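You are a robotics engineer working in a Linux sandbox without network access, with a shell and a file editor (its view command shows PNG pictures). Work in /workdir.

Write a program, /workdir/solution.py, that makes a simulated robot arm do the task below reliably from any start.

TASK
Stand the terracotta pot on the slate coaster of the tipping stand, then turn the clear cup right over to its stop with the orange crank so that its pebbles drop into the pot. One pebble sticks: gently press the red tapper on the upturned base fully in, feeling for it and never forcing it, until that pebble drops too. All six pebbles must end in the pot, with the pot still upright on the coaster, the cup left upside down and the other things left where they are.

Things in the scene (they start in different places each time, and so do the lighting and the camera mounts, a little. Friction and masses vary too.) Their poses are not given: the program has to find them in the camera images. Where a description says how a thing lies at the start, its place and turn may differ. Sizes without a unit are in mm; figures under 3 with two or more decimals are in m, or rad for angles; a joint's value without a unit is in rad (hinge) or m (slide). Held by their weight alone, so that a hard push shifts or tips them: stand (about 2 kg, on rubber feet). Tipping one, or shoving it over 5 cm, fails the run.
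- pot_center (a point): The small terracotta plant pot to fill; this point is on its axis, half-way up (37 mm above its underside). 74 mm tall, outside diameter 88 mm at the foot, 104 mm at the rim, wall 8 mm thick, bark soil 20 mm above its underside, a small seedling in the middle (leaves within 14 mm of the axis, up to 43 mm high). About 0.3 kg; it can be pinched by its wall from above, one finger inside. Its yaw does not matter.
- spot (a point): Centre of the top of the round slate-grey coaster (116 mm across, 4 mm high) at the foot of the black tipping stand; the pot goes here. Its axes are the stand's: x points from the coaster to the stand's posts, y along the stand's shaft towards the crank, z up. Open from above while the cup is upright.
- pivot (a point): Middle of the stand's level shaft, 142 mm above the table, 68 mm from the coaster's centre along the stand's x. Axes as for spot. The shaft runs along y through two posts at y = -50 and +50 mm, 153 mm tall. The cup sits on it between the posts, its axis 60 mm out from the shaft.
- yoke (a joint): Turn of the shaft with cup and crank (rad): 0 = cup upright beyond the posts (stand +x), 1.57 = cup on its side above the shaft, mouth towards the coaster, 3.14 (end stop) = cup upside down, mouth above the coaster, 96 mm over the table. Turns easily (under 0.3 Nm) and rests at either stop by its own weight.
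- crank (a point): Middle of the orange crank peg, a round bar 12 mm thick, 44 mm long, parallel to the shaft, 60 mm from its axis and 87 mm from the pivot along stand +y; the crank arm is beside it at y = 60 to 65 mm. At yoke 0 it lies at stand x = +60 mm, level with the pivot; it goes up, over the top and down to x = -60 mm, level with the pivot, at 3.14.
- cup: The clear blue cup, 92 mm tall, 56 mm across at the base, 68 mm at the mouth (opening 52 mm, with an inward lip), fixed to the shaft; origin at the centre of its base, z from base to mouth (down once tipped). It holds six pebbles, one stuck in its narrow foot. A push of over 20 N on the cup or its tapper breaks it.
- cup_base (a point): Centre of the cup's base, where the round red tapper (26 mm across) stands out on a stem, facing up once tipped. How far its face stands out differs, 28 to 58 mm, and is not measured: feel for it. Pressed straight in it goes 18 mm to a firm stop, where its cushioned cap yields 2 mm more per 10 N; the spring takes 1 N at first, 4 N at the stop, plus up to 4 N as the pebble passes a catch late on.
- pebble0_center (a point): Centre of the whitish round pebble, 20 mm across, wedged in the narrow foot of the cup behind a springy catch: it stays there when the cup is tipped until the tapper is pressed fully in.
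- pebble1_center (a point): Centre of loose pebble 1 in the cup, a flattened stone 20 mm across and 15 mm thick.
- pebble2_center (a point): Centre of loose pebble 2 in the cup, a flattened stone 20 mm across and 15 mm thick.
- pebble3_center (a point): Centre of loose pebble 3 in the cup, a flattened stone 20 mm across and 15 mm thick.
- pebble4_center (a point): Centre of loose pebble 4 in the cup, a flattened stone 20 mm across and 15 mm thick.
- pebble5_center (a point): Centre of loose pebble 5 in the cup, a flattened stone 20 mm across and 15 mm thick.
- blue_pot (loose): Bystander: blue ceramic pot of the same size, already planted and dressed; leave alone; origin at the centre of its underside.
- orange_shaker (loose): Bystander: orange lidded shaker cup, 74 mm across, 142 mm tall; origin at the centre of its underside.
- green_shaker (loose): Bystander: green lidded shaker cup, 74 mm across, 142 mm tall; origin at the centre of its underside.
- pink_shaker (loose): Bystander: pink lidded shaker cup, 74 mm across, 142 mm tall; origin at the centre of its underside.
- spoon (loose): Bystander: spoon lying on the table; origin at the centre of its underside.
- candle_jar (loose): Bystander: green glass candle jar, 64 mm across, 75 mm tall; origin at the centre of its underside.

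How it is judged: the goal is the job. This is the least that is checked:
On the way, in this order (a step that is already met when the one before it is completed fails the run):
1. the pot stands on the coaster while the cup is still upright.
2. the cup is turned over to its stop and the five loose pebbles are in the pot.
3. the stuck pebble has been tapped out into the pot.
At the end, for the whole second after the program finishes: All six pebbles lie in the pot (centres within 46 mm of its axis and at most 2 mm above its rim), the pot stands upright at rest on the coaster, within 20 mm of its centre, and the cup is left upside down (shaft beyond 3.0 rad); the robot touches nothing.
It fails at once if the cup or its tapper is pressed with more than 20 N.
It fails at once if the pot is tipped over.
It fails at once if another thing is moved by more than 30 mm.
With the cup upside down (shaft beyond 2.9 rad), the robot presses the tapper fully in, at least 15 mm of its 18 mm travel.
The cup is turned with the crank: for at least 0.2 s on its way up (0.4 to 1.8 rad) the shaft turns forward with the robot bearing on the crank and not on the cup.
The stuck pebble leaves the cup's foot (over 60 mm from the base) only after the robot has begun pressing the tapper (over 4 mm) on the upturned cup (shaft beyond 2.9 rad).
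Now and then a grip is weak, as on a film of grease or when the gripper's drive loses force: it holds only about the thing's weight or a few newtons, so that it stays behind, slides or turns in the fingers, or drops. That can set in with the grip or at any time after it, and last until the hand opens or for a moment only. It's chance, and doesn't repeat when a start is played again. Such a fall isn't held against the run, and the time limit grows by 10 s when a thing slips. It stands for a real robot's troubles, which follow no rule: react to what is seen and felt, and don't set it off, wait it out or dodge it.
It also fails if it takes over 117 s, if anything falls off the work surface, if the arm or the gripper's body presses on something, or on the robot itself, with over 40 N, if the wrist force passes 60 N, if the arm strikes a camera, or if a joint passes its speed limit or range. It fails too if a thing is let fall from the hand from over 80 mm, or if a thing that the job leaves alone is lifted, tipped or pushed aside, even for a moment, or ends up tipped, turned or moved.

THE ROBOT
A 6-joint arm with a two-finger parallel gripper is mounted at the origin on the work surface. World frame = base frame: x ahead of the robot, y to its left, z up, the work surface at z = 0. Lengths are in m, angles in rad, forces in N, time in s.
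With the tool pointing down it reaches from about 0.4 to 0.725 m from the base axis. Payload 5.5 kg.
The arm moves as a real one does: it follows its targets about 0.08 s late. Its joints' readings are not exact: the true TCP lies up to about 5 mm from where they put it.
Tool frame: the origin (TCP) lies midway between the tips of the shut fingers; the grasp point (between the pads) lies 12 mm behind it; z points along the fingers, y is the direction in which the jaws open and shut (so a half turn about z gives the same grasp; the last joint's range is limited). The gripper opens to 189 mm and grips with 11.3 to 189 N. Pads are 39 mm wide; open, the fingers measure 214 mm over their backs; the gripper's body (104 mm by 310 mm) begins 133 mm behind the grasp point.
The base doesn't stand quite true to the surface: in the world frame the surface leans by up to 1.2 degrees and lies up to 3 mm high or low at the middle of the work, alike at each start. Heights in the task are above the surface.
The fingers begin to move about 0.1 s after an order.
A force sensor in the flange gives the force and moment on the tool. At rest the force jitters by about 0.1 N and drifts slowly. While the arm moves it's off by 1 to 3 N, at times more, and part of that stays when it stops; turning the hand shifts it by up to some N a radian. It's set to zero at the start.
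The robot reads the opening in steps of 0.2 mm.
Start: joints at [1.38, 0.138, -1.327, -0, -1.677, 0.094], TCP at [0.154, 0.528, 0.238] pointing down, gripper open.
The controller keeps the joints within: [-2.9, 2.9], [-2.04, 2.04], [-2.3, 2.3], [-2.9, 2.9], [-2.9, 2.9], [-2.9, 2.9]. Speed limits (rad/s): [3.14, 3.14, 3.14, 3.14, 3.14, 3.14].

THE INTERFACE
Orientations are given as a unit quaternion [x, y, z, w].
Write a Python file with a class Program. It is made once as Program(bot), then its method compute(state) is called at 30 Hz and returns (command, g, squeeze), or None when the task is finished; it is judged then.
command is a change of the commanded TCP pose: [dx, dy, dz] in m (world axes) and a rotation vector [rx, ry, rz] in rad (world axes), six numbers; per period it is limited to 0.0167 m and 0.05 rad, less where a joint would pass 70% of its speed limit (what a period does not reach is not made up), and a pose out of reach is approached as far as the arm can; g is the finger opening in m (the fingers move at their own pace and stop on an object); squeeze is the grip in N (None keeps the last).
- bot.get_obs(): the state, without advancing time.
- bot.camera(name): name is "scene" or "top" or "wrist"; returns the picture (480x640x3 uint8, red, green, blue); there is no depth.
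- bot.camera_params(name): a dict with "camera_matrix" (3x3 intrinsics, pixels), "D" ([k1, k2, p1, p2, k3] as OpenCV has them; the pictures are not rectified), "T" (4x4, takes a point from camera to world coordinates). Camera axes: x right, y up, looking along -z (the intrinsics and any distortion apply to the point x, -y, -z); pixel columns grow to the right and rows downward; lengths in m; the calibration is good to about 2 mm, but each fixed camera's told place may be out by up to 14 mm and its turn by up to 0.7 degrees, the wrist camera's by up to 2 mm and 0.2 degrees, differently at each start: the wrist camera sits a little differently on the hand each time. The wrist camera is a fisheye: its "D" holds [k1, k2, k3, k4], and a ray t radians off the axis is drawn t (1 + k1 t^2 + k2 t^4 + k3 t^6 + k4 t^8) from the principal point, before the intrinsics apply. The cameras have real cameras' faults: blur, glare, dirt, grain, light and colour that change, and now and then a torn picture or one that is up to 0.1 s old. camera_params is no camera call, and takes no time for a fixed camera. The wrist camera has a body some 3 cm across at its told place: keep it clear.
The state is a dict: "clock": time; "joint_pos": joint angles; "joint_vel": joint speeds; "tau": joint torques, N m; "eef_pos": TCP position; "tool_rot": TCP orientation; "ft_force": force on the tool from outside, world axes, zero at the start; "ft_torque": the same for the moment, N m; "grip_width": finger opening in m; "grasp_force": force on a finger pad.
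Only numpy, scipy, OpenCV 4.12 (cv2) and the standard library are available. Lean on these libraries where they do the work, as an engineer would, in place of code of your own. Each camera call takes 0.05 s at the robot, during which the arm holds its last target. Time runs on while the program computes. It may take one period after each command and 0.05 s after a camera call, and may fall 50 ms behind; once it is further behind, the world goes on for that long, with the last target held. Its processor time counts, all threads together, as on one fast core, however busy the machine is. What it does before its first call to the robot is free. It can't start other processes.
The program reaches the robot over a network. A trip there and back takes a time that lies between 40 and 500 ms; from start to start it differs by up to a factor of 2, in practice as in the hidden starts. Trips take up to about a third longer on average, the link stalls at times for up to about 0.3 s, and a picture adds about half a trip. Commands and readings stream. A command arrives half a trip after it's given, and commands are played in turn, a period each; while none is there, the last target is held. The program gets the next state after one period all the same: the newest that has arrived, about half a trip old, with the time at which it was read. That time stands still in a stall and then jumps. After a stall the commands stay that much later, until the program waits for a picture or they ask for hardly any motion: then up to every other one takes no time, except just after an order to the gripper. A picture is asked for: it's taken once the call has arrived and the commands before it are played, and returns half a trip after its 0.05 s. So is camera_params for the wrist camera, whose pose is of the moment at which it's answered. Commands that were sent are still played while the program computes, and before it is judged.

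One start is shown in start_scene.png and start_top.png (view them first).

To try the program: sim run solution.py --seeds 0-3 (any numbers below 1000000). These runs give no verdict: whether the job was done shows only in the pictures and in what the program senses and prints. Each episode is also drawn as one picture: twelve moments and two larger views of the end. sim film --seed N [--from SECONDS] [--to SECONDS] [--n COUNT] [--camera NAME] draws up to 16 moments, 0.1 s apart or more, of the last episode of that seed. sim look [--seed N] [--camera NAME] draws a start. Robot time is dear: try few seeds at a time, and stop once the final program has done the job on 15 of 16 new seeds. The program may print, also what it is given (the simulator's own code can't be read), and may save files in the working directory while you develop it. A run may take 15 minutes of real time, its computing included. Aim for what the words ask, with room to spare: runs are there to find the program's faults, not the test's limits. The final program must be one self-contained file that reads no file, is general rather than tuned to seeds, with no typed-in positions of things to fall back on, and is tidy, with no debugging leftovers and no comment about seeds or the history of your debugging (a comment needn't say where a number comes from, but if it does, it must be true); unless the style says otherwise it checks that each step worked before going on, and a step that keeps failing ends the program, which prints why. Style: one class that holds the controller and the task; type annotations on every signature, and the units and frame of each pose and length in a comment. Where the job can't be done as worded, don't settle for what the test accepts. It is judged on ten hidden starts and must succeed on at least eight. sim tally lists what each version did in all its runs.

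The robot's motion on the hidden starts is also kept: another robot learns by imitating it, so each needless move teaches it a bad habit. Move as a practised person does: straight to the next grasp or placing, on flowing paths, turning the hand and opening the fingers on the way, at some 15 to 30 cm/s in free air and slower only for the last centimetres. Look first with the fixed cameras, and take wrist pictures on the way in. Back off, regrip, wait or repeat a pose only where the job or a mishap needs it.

View /workdir/start_scene.png

View /workdir/start_top.png

```bash
cd /workdir; ls -la; sim --help; sim run --help; sim look --help; sim film --help; nproc; python3 -V
```

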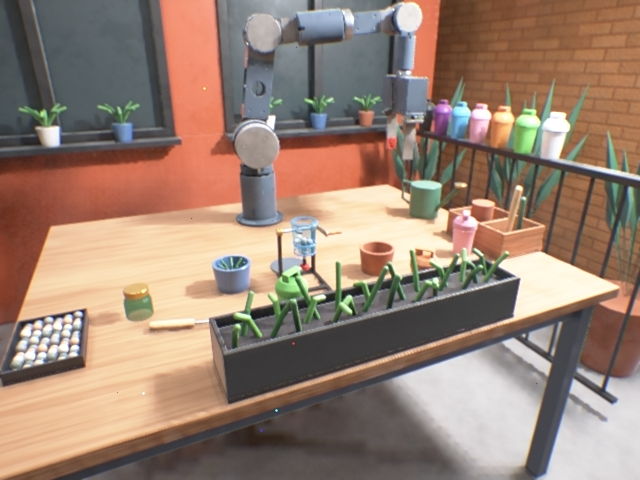

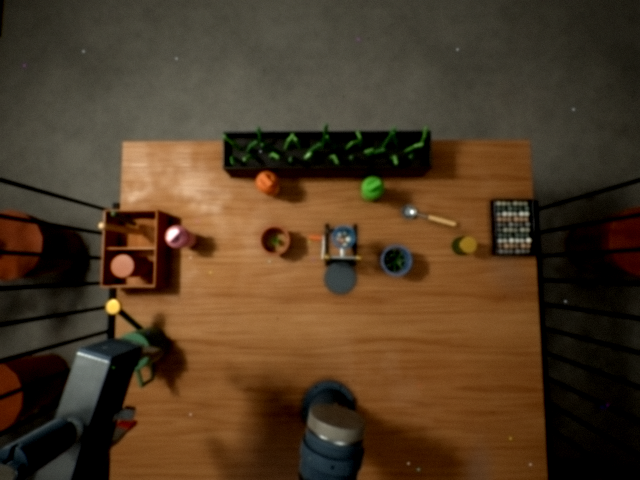

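```text
total 784
drwxr-xr-x  3 agent agent   4096 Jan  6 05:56 .
drwxr-xr-x 23 root  root    4096 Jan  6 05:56 ..
drwxr-xr-x  2 agent agent   4096 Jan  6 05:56 pics
-rw-r--r--  1 agent agent 405655 Jan  1  1970 start_scene.png
-rw-r--r--  1 agent agent 380279 Jan  1  1970 start_top.png
usage: sim [-h] {run,look,film,tally} ...

positional arguments:
  {run,look,film,tally}

options:
  -h, --help            show this help message and exit
usage: sim run [-h] [--seeds SEEDS] [--film] program

positional arguments:
  program

options:
  -h, --help     show this help message and exit
  --seeds SEEDS
  --film
usage: sim look [-h] [--seed SEED] [--camera CAMERA]

options:
  -h, --help       show this help message and exit
  --seed SEED
  --camera CAMERA
usage: sim film [-h] [--seed SEED] [--from START] [--to STOP] [--n N]
                [--camera CAMERA]

options:
  -h, --help       show this help message and exit
  --seed SEED
  --from START
  --to STOP
  --n N
  --camera CAMERA
4
Python 3.13.15
```

```bash
cd /workdir; ls pics; for s in 1 2 3; do sim look --seed $s --camera top; done; sim look --seed 1 --camera wrist;  sim look --seed 1; sim tally; ls pics; python3 -c "import cv2,scipy,numpy;print(cv2.__version__,scipy.__version__,numpy.__version__)"; pip list 2>/dev/null
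```

```text
picture: /workdir/pics/look_1.png
picture: /workdir/pics/look_2.png
picture: /workdir/pics/look_3.png
picture: /workdir/pics/look_4.png
picture: /workdir/pics/look_5.png
no runs yet
look_1.png
look_2.png
look_3.png
look_4.png
look_5.png
4.12.0 1.16.1 2.3.5
```

View /workdir/pics/look_1.png

View /workdir/pics/look_2.png

View /workdir/pics/look_3.png

View /workdir/pics/look_4.png

View /workdir/pics/look_5.png

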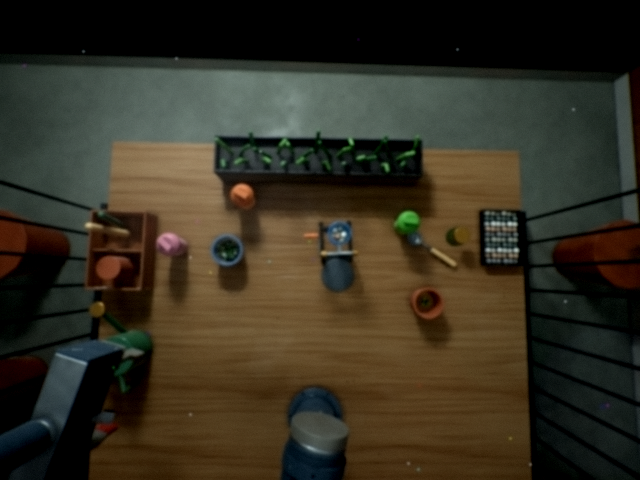

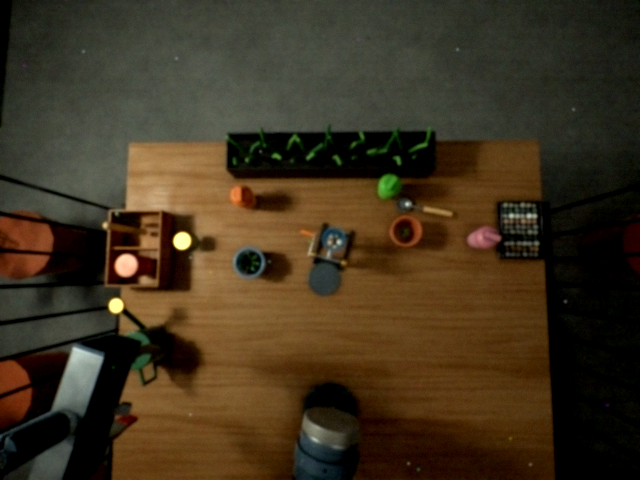

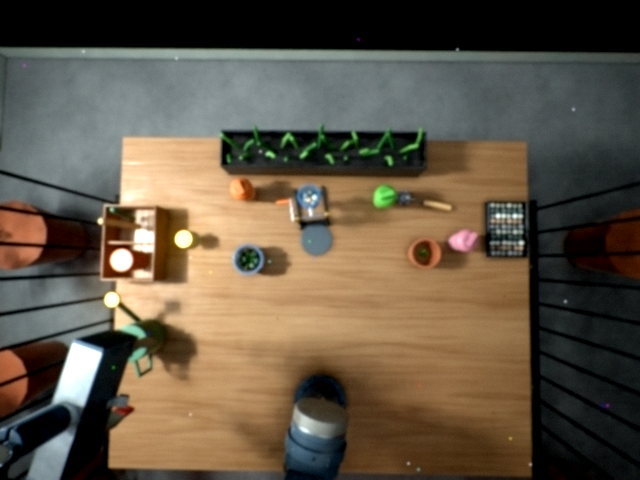

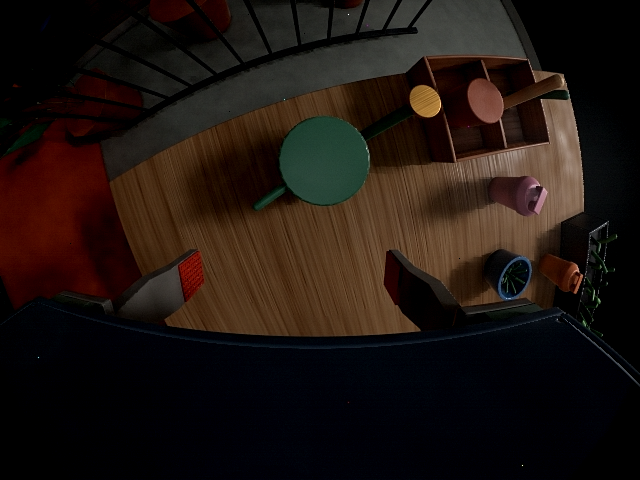

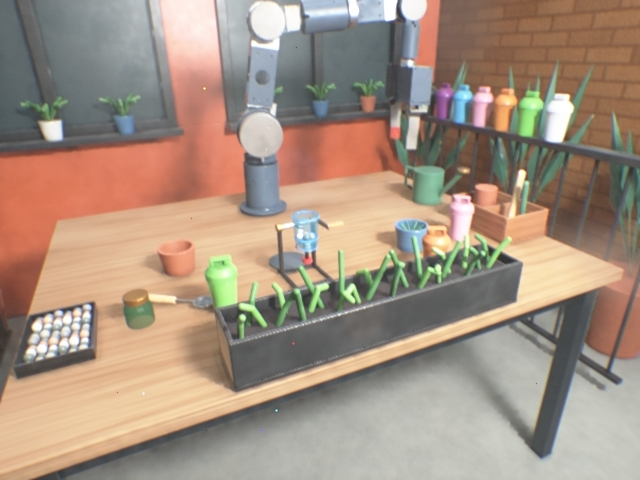

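```bash
cd /workdir; mkdir -p dev data; for s in $(seq 4 27); do p=$(sim look --seed $s --camera top | cut -d' ' -f2); mv $p data/looktop_$s.png; done
python3 -c "
import cv2,numpy as np
ims=[cv2.imread(f'data/looktop_{s}.png')[130:350,140:520] for s in range(4,28)]
cv2.imwrite('pics/m.png',np.vstack([np.hstack(ims[i*4:i*4+4]) for i in range(6)]))"
cat > dev/p0.py <<'E'
import numpy as np, cv2
np.set_printoptions(precision=4,suppress=True)
class Program:
    def __init__(s,bot):
        s.bot=bot; s.n=0
        print(bot.get_obs())
        for c in ('scene','top','wrist'):
            print(c,bot.camera_params(c), bot.get_obs()['clock'])
    def compute(s,st):
        s.n+=1
        print(st['clock'],st['eef_pos'],st['grip_width'])
        if s.n>25: return None
        return [0,0,0.005 if s.n<10 else 0,0,0,0],0.05,None
E
sim run dev/p0.py --seeds 0
```

View /workdir/pics/m.png

```text
seed 0: ran (2.46 s)
  peaks (forces smoothed over 0.04 s; joint_speed as a share of its limit): {'wrist_N': 4.74, 'joint_speed': 0.12}
  printed:
    {'clock': 0.0, 'joint_pos': array([ 1.3796,  0.138 , -1.3278,  0.0001, -1.6767,  0.0936]), 'joint_vel': array([ 0.0014, -0.0008, -0.0027, -0.001 , -0.0022,  0.0001]), 'tau': array([  0.5496, -71.9596,  44.0954,  -3.2631,  -0.2508,   0.0029]), 'eef_pos': array([0.1544, 0.5277, 0.238 ]), 'tool_rot': array([ 0.8003,  0.5996, -0.0004,  0.0002]), 'ft_force': array([0., 0., 0.]), 'ft_torque': array([-0.    , -0.0006,  0.0004]), 'grasp_force': 0.0, 'grip_width': 0.188587}
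    scene {'camera_matrix': array([[432.27,   0.  , 321.58],
           [  0.  , 431.83, 240.52],
           [  0.  ,   0.  ,   1.  ]]), 'D': array([-0.0533,  0.0613,  0.0001,  0.0002, -0.0203]), 'T': array([[ 0.4111, -0.362 ,  0.8366,  1.575 ],
           [ 0.9112,  0.1345, -0.3895, -0.4818],
           [ 0.0285,  0.9224,  0.3851,  0.5812],
           [ 0.    ,  0.    ,  0.    ,  1.    ]])} 0.0
    top {'camera_matrix': array([[349.3333,   0.    , 323.3933],
           [  0.    , 349.3333, 243.5   ],
           [  0.    ,   0.    ,   1.    ]]), 'D': array([0., 0., 0., 0., 0.]), 'T': array([[ 0.0055,  0.9952, -0.0982,  0.4628],
           [-0.9998,  0.0038, -0.0173, -0.0261],
           [-0.0169,  0.0983,  0.995 ,  1.2626],
           [ 0.    ,  0.    ,  0.    ,  1.    ]])} 0.0
    wrist {'camera_matrix': array([[265.145,   0.   , 315.96 ],
           [  0.   , 265.475, 238.75 ],
           [  0.   ,   0.   ,   1.   ]]), 'D': array([-0.0184, -0.0012, -0.0013,  0.    ]), 'T': array([[ 0.9596,  0.2722,  0.0713,  0.2029],
           [-0.2814,  0.9278,  0.245 ,  0.6103],
           [ 0.0005, -0.2552,  0.9669,  0.481 ],
           [ 0.    ,  0.    ,  0.    ,  1.    ]])} 0.1167
    0.1167 [0.1544 0.5277 0.238 ] 0.188587
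    0.15 [0.1544 0.5277 0.238 ] 0.188587
    0.175 [0.1544 0.5277 0.238 ] 0.188587
    0.2083 [0.1544 0.5277 0.2381] 0.188587
    0.2333 [0.1544 0.5277 0.238 ] 0.188587
    0.2667 [0.1544 0.5277 0.238 ] 0.188587
    0.2667 [0.1544 0.5277 0.238 ] 0.188587
    0.325 [0.1544 0.5277 0.238 ] 0.188587
    0.3583 [0.1544 0.5277 0.238 ] 0.188587
    0.3917 [0.1544 0.5275 0.2386] 0.188587
    0.4167 [0.1543 0.5272 0.2407] 0.188587
    0.45 [0.1543 0.5269 0.2442] 0.186354
    0.5 [0.1543 0.5269 0.2496] 0.176407
    0.5333 [0.1543 0.527  0.2542] 0.167678
    0.575 [0.1543 0.5271 0.2604] 0.156107
    0.6083 [0.1543 0.5272 0.2655] 0.146363
    0.625 [0.1543 0.5272 0.268 ] 0.141491
    0.6583 [0.1543 0.5273 0.2731] 0.131544
    0.6917 [0.1544 0.5273 0.2781] 0.121597
    0.7167 [0.1544 0.5273 0.281 ] 0.114086
    0.7833 [0.1544 0.5276 0.2842] 0.094192
    0.8167 [0.1544 0.5277 0.2843] 0.084042
    0.85 [0.1544 0.5277 0.2841] 0.074095
    0.8667 [0.1544 0.5277 0.284 ] 0.06902
    0.8833 [0.1544 0.5276 0.2839] 0.064148
    0.9167 [0.1544 0.5276 0.2837] 0.057043
seed 0 drawn, picture: /workdir/pics/film_1_0.png
1 run
```

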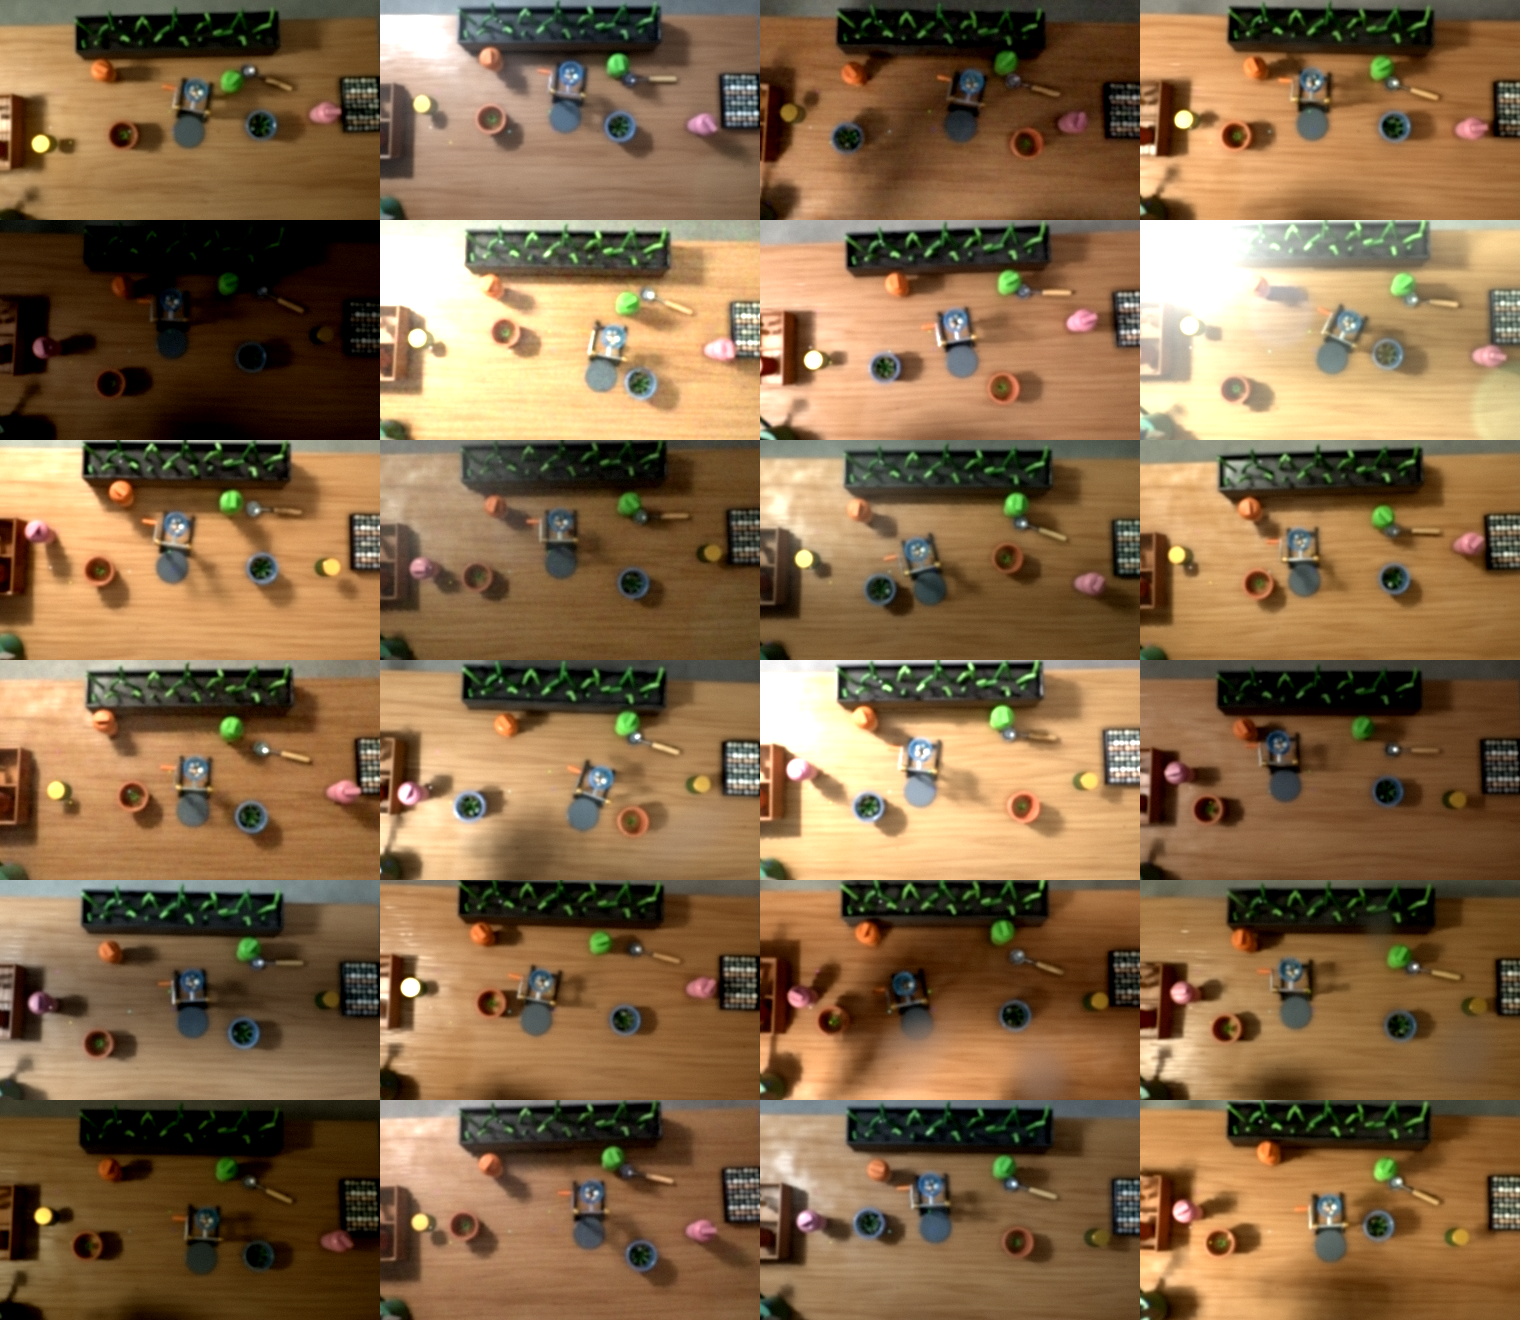

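```bash
cd /workdir; cp pics/look_1.png data/looktop_1.png; cp pics/look_2.png data/looktop_2.png; cp pics/look_3.png data/looktop_3.png; cp start_top.png data/looktop_0.png
python3 -c "
import cv2,numpy as np
rows=[]
for s in (4,8,9,11,22,18):
    im=cv2.imread(f'data/looktop_{s}.png')[160:320,190:450]
    f=cv2.GaussianBlur(im.astype(np.float32),(0,0),0.8)+6
    L=np.log(f)
    a=L[...,2]-L[...,1]; b=L[...,2]-L[...,0]
    n=lambda x: cv2.cvtColor(np.clip(128+(x-np.median(x))/x.std()*35,0,255).astype(np.uint8),cv2.COLOR_GRAY2BGR)
    rows.append(np.hstack([im,n(a),n(b)]))
cv2.imwrite('pics/m.png',cv2.resize(np.vstack(rows),None,fx=1.8,fy=1.8,interpolation=cv2.INTER_CUBIC))"
cat > dev/p1.py <<'E'
import numpy as np, cv2, pickle
from scipy.spatial.transform import Rotation as R
np.set_printoptions(precision=4,suppress=True)
def rot(yaw,tx=0,ty=0): return R.from_euler('z',yaw)*R.from_quat([1,0,0,0])*R.from_euler('xy',[tx,ty])
class Program:
    def __init__(s,bot):
        s.bot=bot; s.st=bot.get_obs(); s.p=np.array(s.st['eef_pos']); s.r=R.from_quat(s.st['tool_rot']); s.g=0.05
        s.gen=s.run(); s.d=[]
    def move(s,p,r,T):
        p0,r0=s.p.copy(),s.r; n=int(T*30); dv=(r*r0.inv()).as_rotvec(); l=0
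        for i in range(1,n+1):
            u=i/n; u=u*u*(3-2*u)
            yield list((np.array(p)-p0)*(u-l))+list(dv*(u-l)),s.g,None
            l=u
        s.p=np.array(p); s.r=r
        for i in range(6): yield [0]*6,s.g,None
    def snap(s,c):
        t=s.bot.get_obs()['clock']; im=s.bot.camera(c); o=s.bot.get_obs(); pr=s.bot.camera_params(c)
        print(c,t,o['clock'],s.bot.get_obs()['clock'],s.p,o['eef_pos'],o['joint_pos'],o['ft_force'])
        s.d.append((c,im,pr,o)); cv2.imwrite(f'data/p1_{len(s.d)}.png',im[...,::-1])
    def run(s):
        s.snap('top'); s.snap('scene')
        yield from s.move([0.52,0.2,0.24],rot(1.57),2); s.snap('wrist')
        yield from s.move([0.52,0.05,0.22],rot(1.57),1); s.snap('wrist')
        yield from s.move([0.45,0.0,0.22],rot(0),2); s.snap('wrist')
        s.g=0.0
        yield from s.move([0.55,0.13,0.2],rot(1.57,0,-0.5),2); s.snap('wrist')
        yield from s.move([0.38,0.0,0.22],rot(1.57),1.5); s.snap('wrist')
        pickle.dump(s.d,open('data/p1.pkl','wb'))
    def compute(s,st):
        s.st=st
        return next(s.gen,None)
E
sim run dev/p1.py --seeds 0
```

View /workdir/pics/m.png

```text
seed 0: ran (14.56 s)
  peaks (forces smoothed over 0.04 s; joint_speed as a share of its limit): {'wrist_N': 3.18, 'joint_speed': 0.35}
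  printed:
    top 0.0 0.25 0.25 [0.1544 0.5277 0.238 ] [0.1544 0.5277 0.238 ] [ 1.3796  0.138  -1.3278  0.0001 -1.6767  0.0936] [-0.1303 -0.2089  0.0571]
    scene 0.25 0.625 0.625 [0.1544 0.5277 0.238 ] [0.1544 0.5277 0.238 ] [ 1.3796  0.138  -1.3278  0.0001 -1.6767  0.0936] [-0.104   0.0076 -0.0319]
    wrist 2.825 3.2083 3.4167 [0.52 0.2  0.24] [0.52   0.2    0.2404] [ 0.4594  0.1569 -1.302   0.0001 -1.6821 -1.1108] [-2.2464  0.3472 -0.5154]
    wrist 4.6 4.9917 5.2083 [0.52 0.05 0.22] [0.5202 0.0496 0.2205] [ 0.1934  0.058  -1.4488  0.0001 -1.6346 -1.3761] [-2.0824  0.3369 -0.0367]
    wrist 7.375 7.7583 8.0 [0.45 0.   0.22] [0.4505 0.0009 0.2204] [ 0.1152 -0.1385 -1.6396  0.0011 -1.6386  0.1146] [ 6.5412 -5.6698 -0.2217]
    wrist 10.175 10.6083 10.8333 [0.55 0.13 0.2 ] [0.5497 0.1297 0.2004] [ 0.6474  0.4294 -1.2178 -0.4019 -1.7948 -0.9524] [-2.5628 -1.2887 -3.5308]
    wrist 12.55 12.925 13.1667 [0.38 0.   0.22] [0.3809 0.0002 0.2207] [ 0.1359 -0.3279 -1.7958 -0.0001 -1.6722 -1.4349] [-1.7689  0.0574  0.141 ]
seed 0 drawn, picture: /workdir/pics/film_2_0.png
1 run
```

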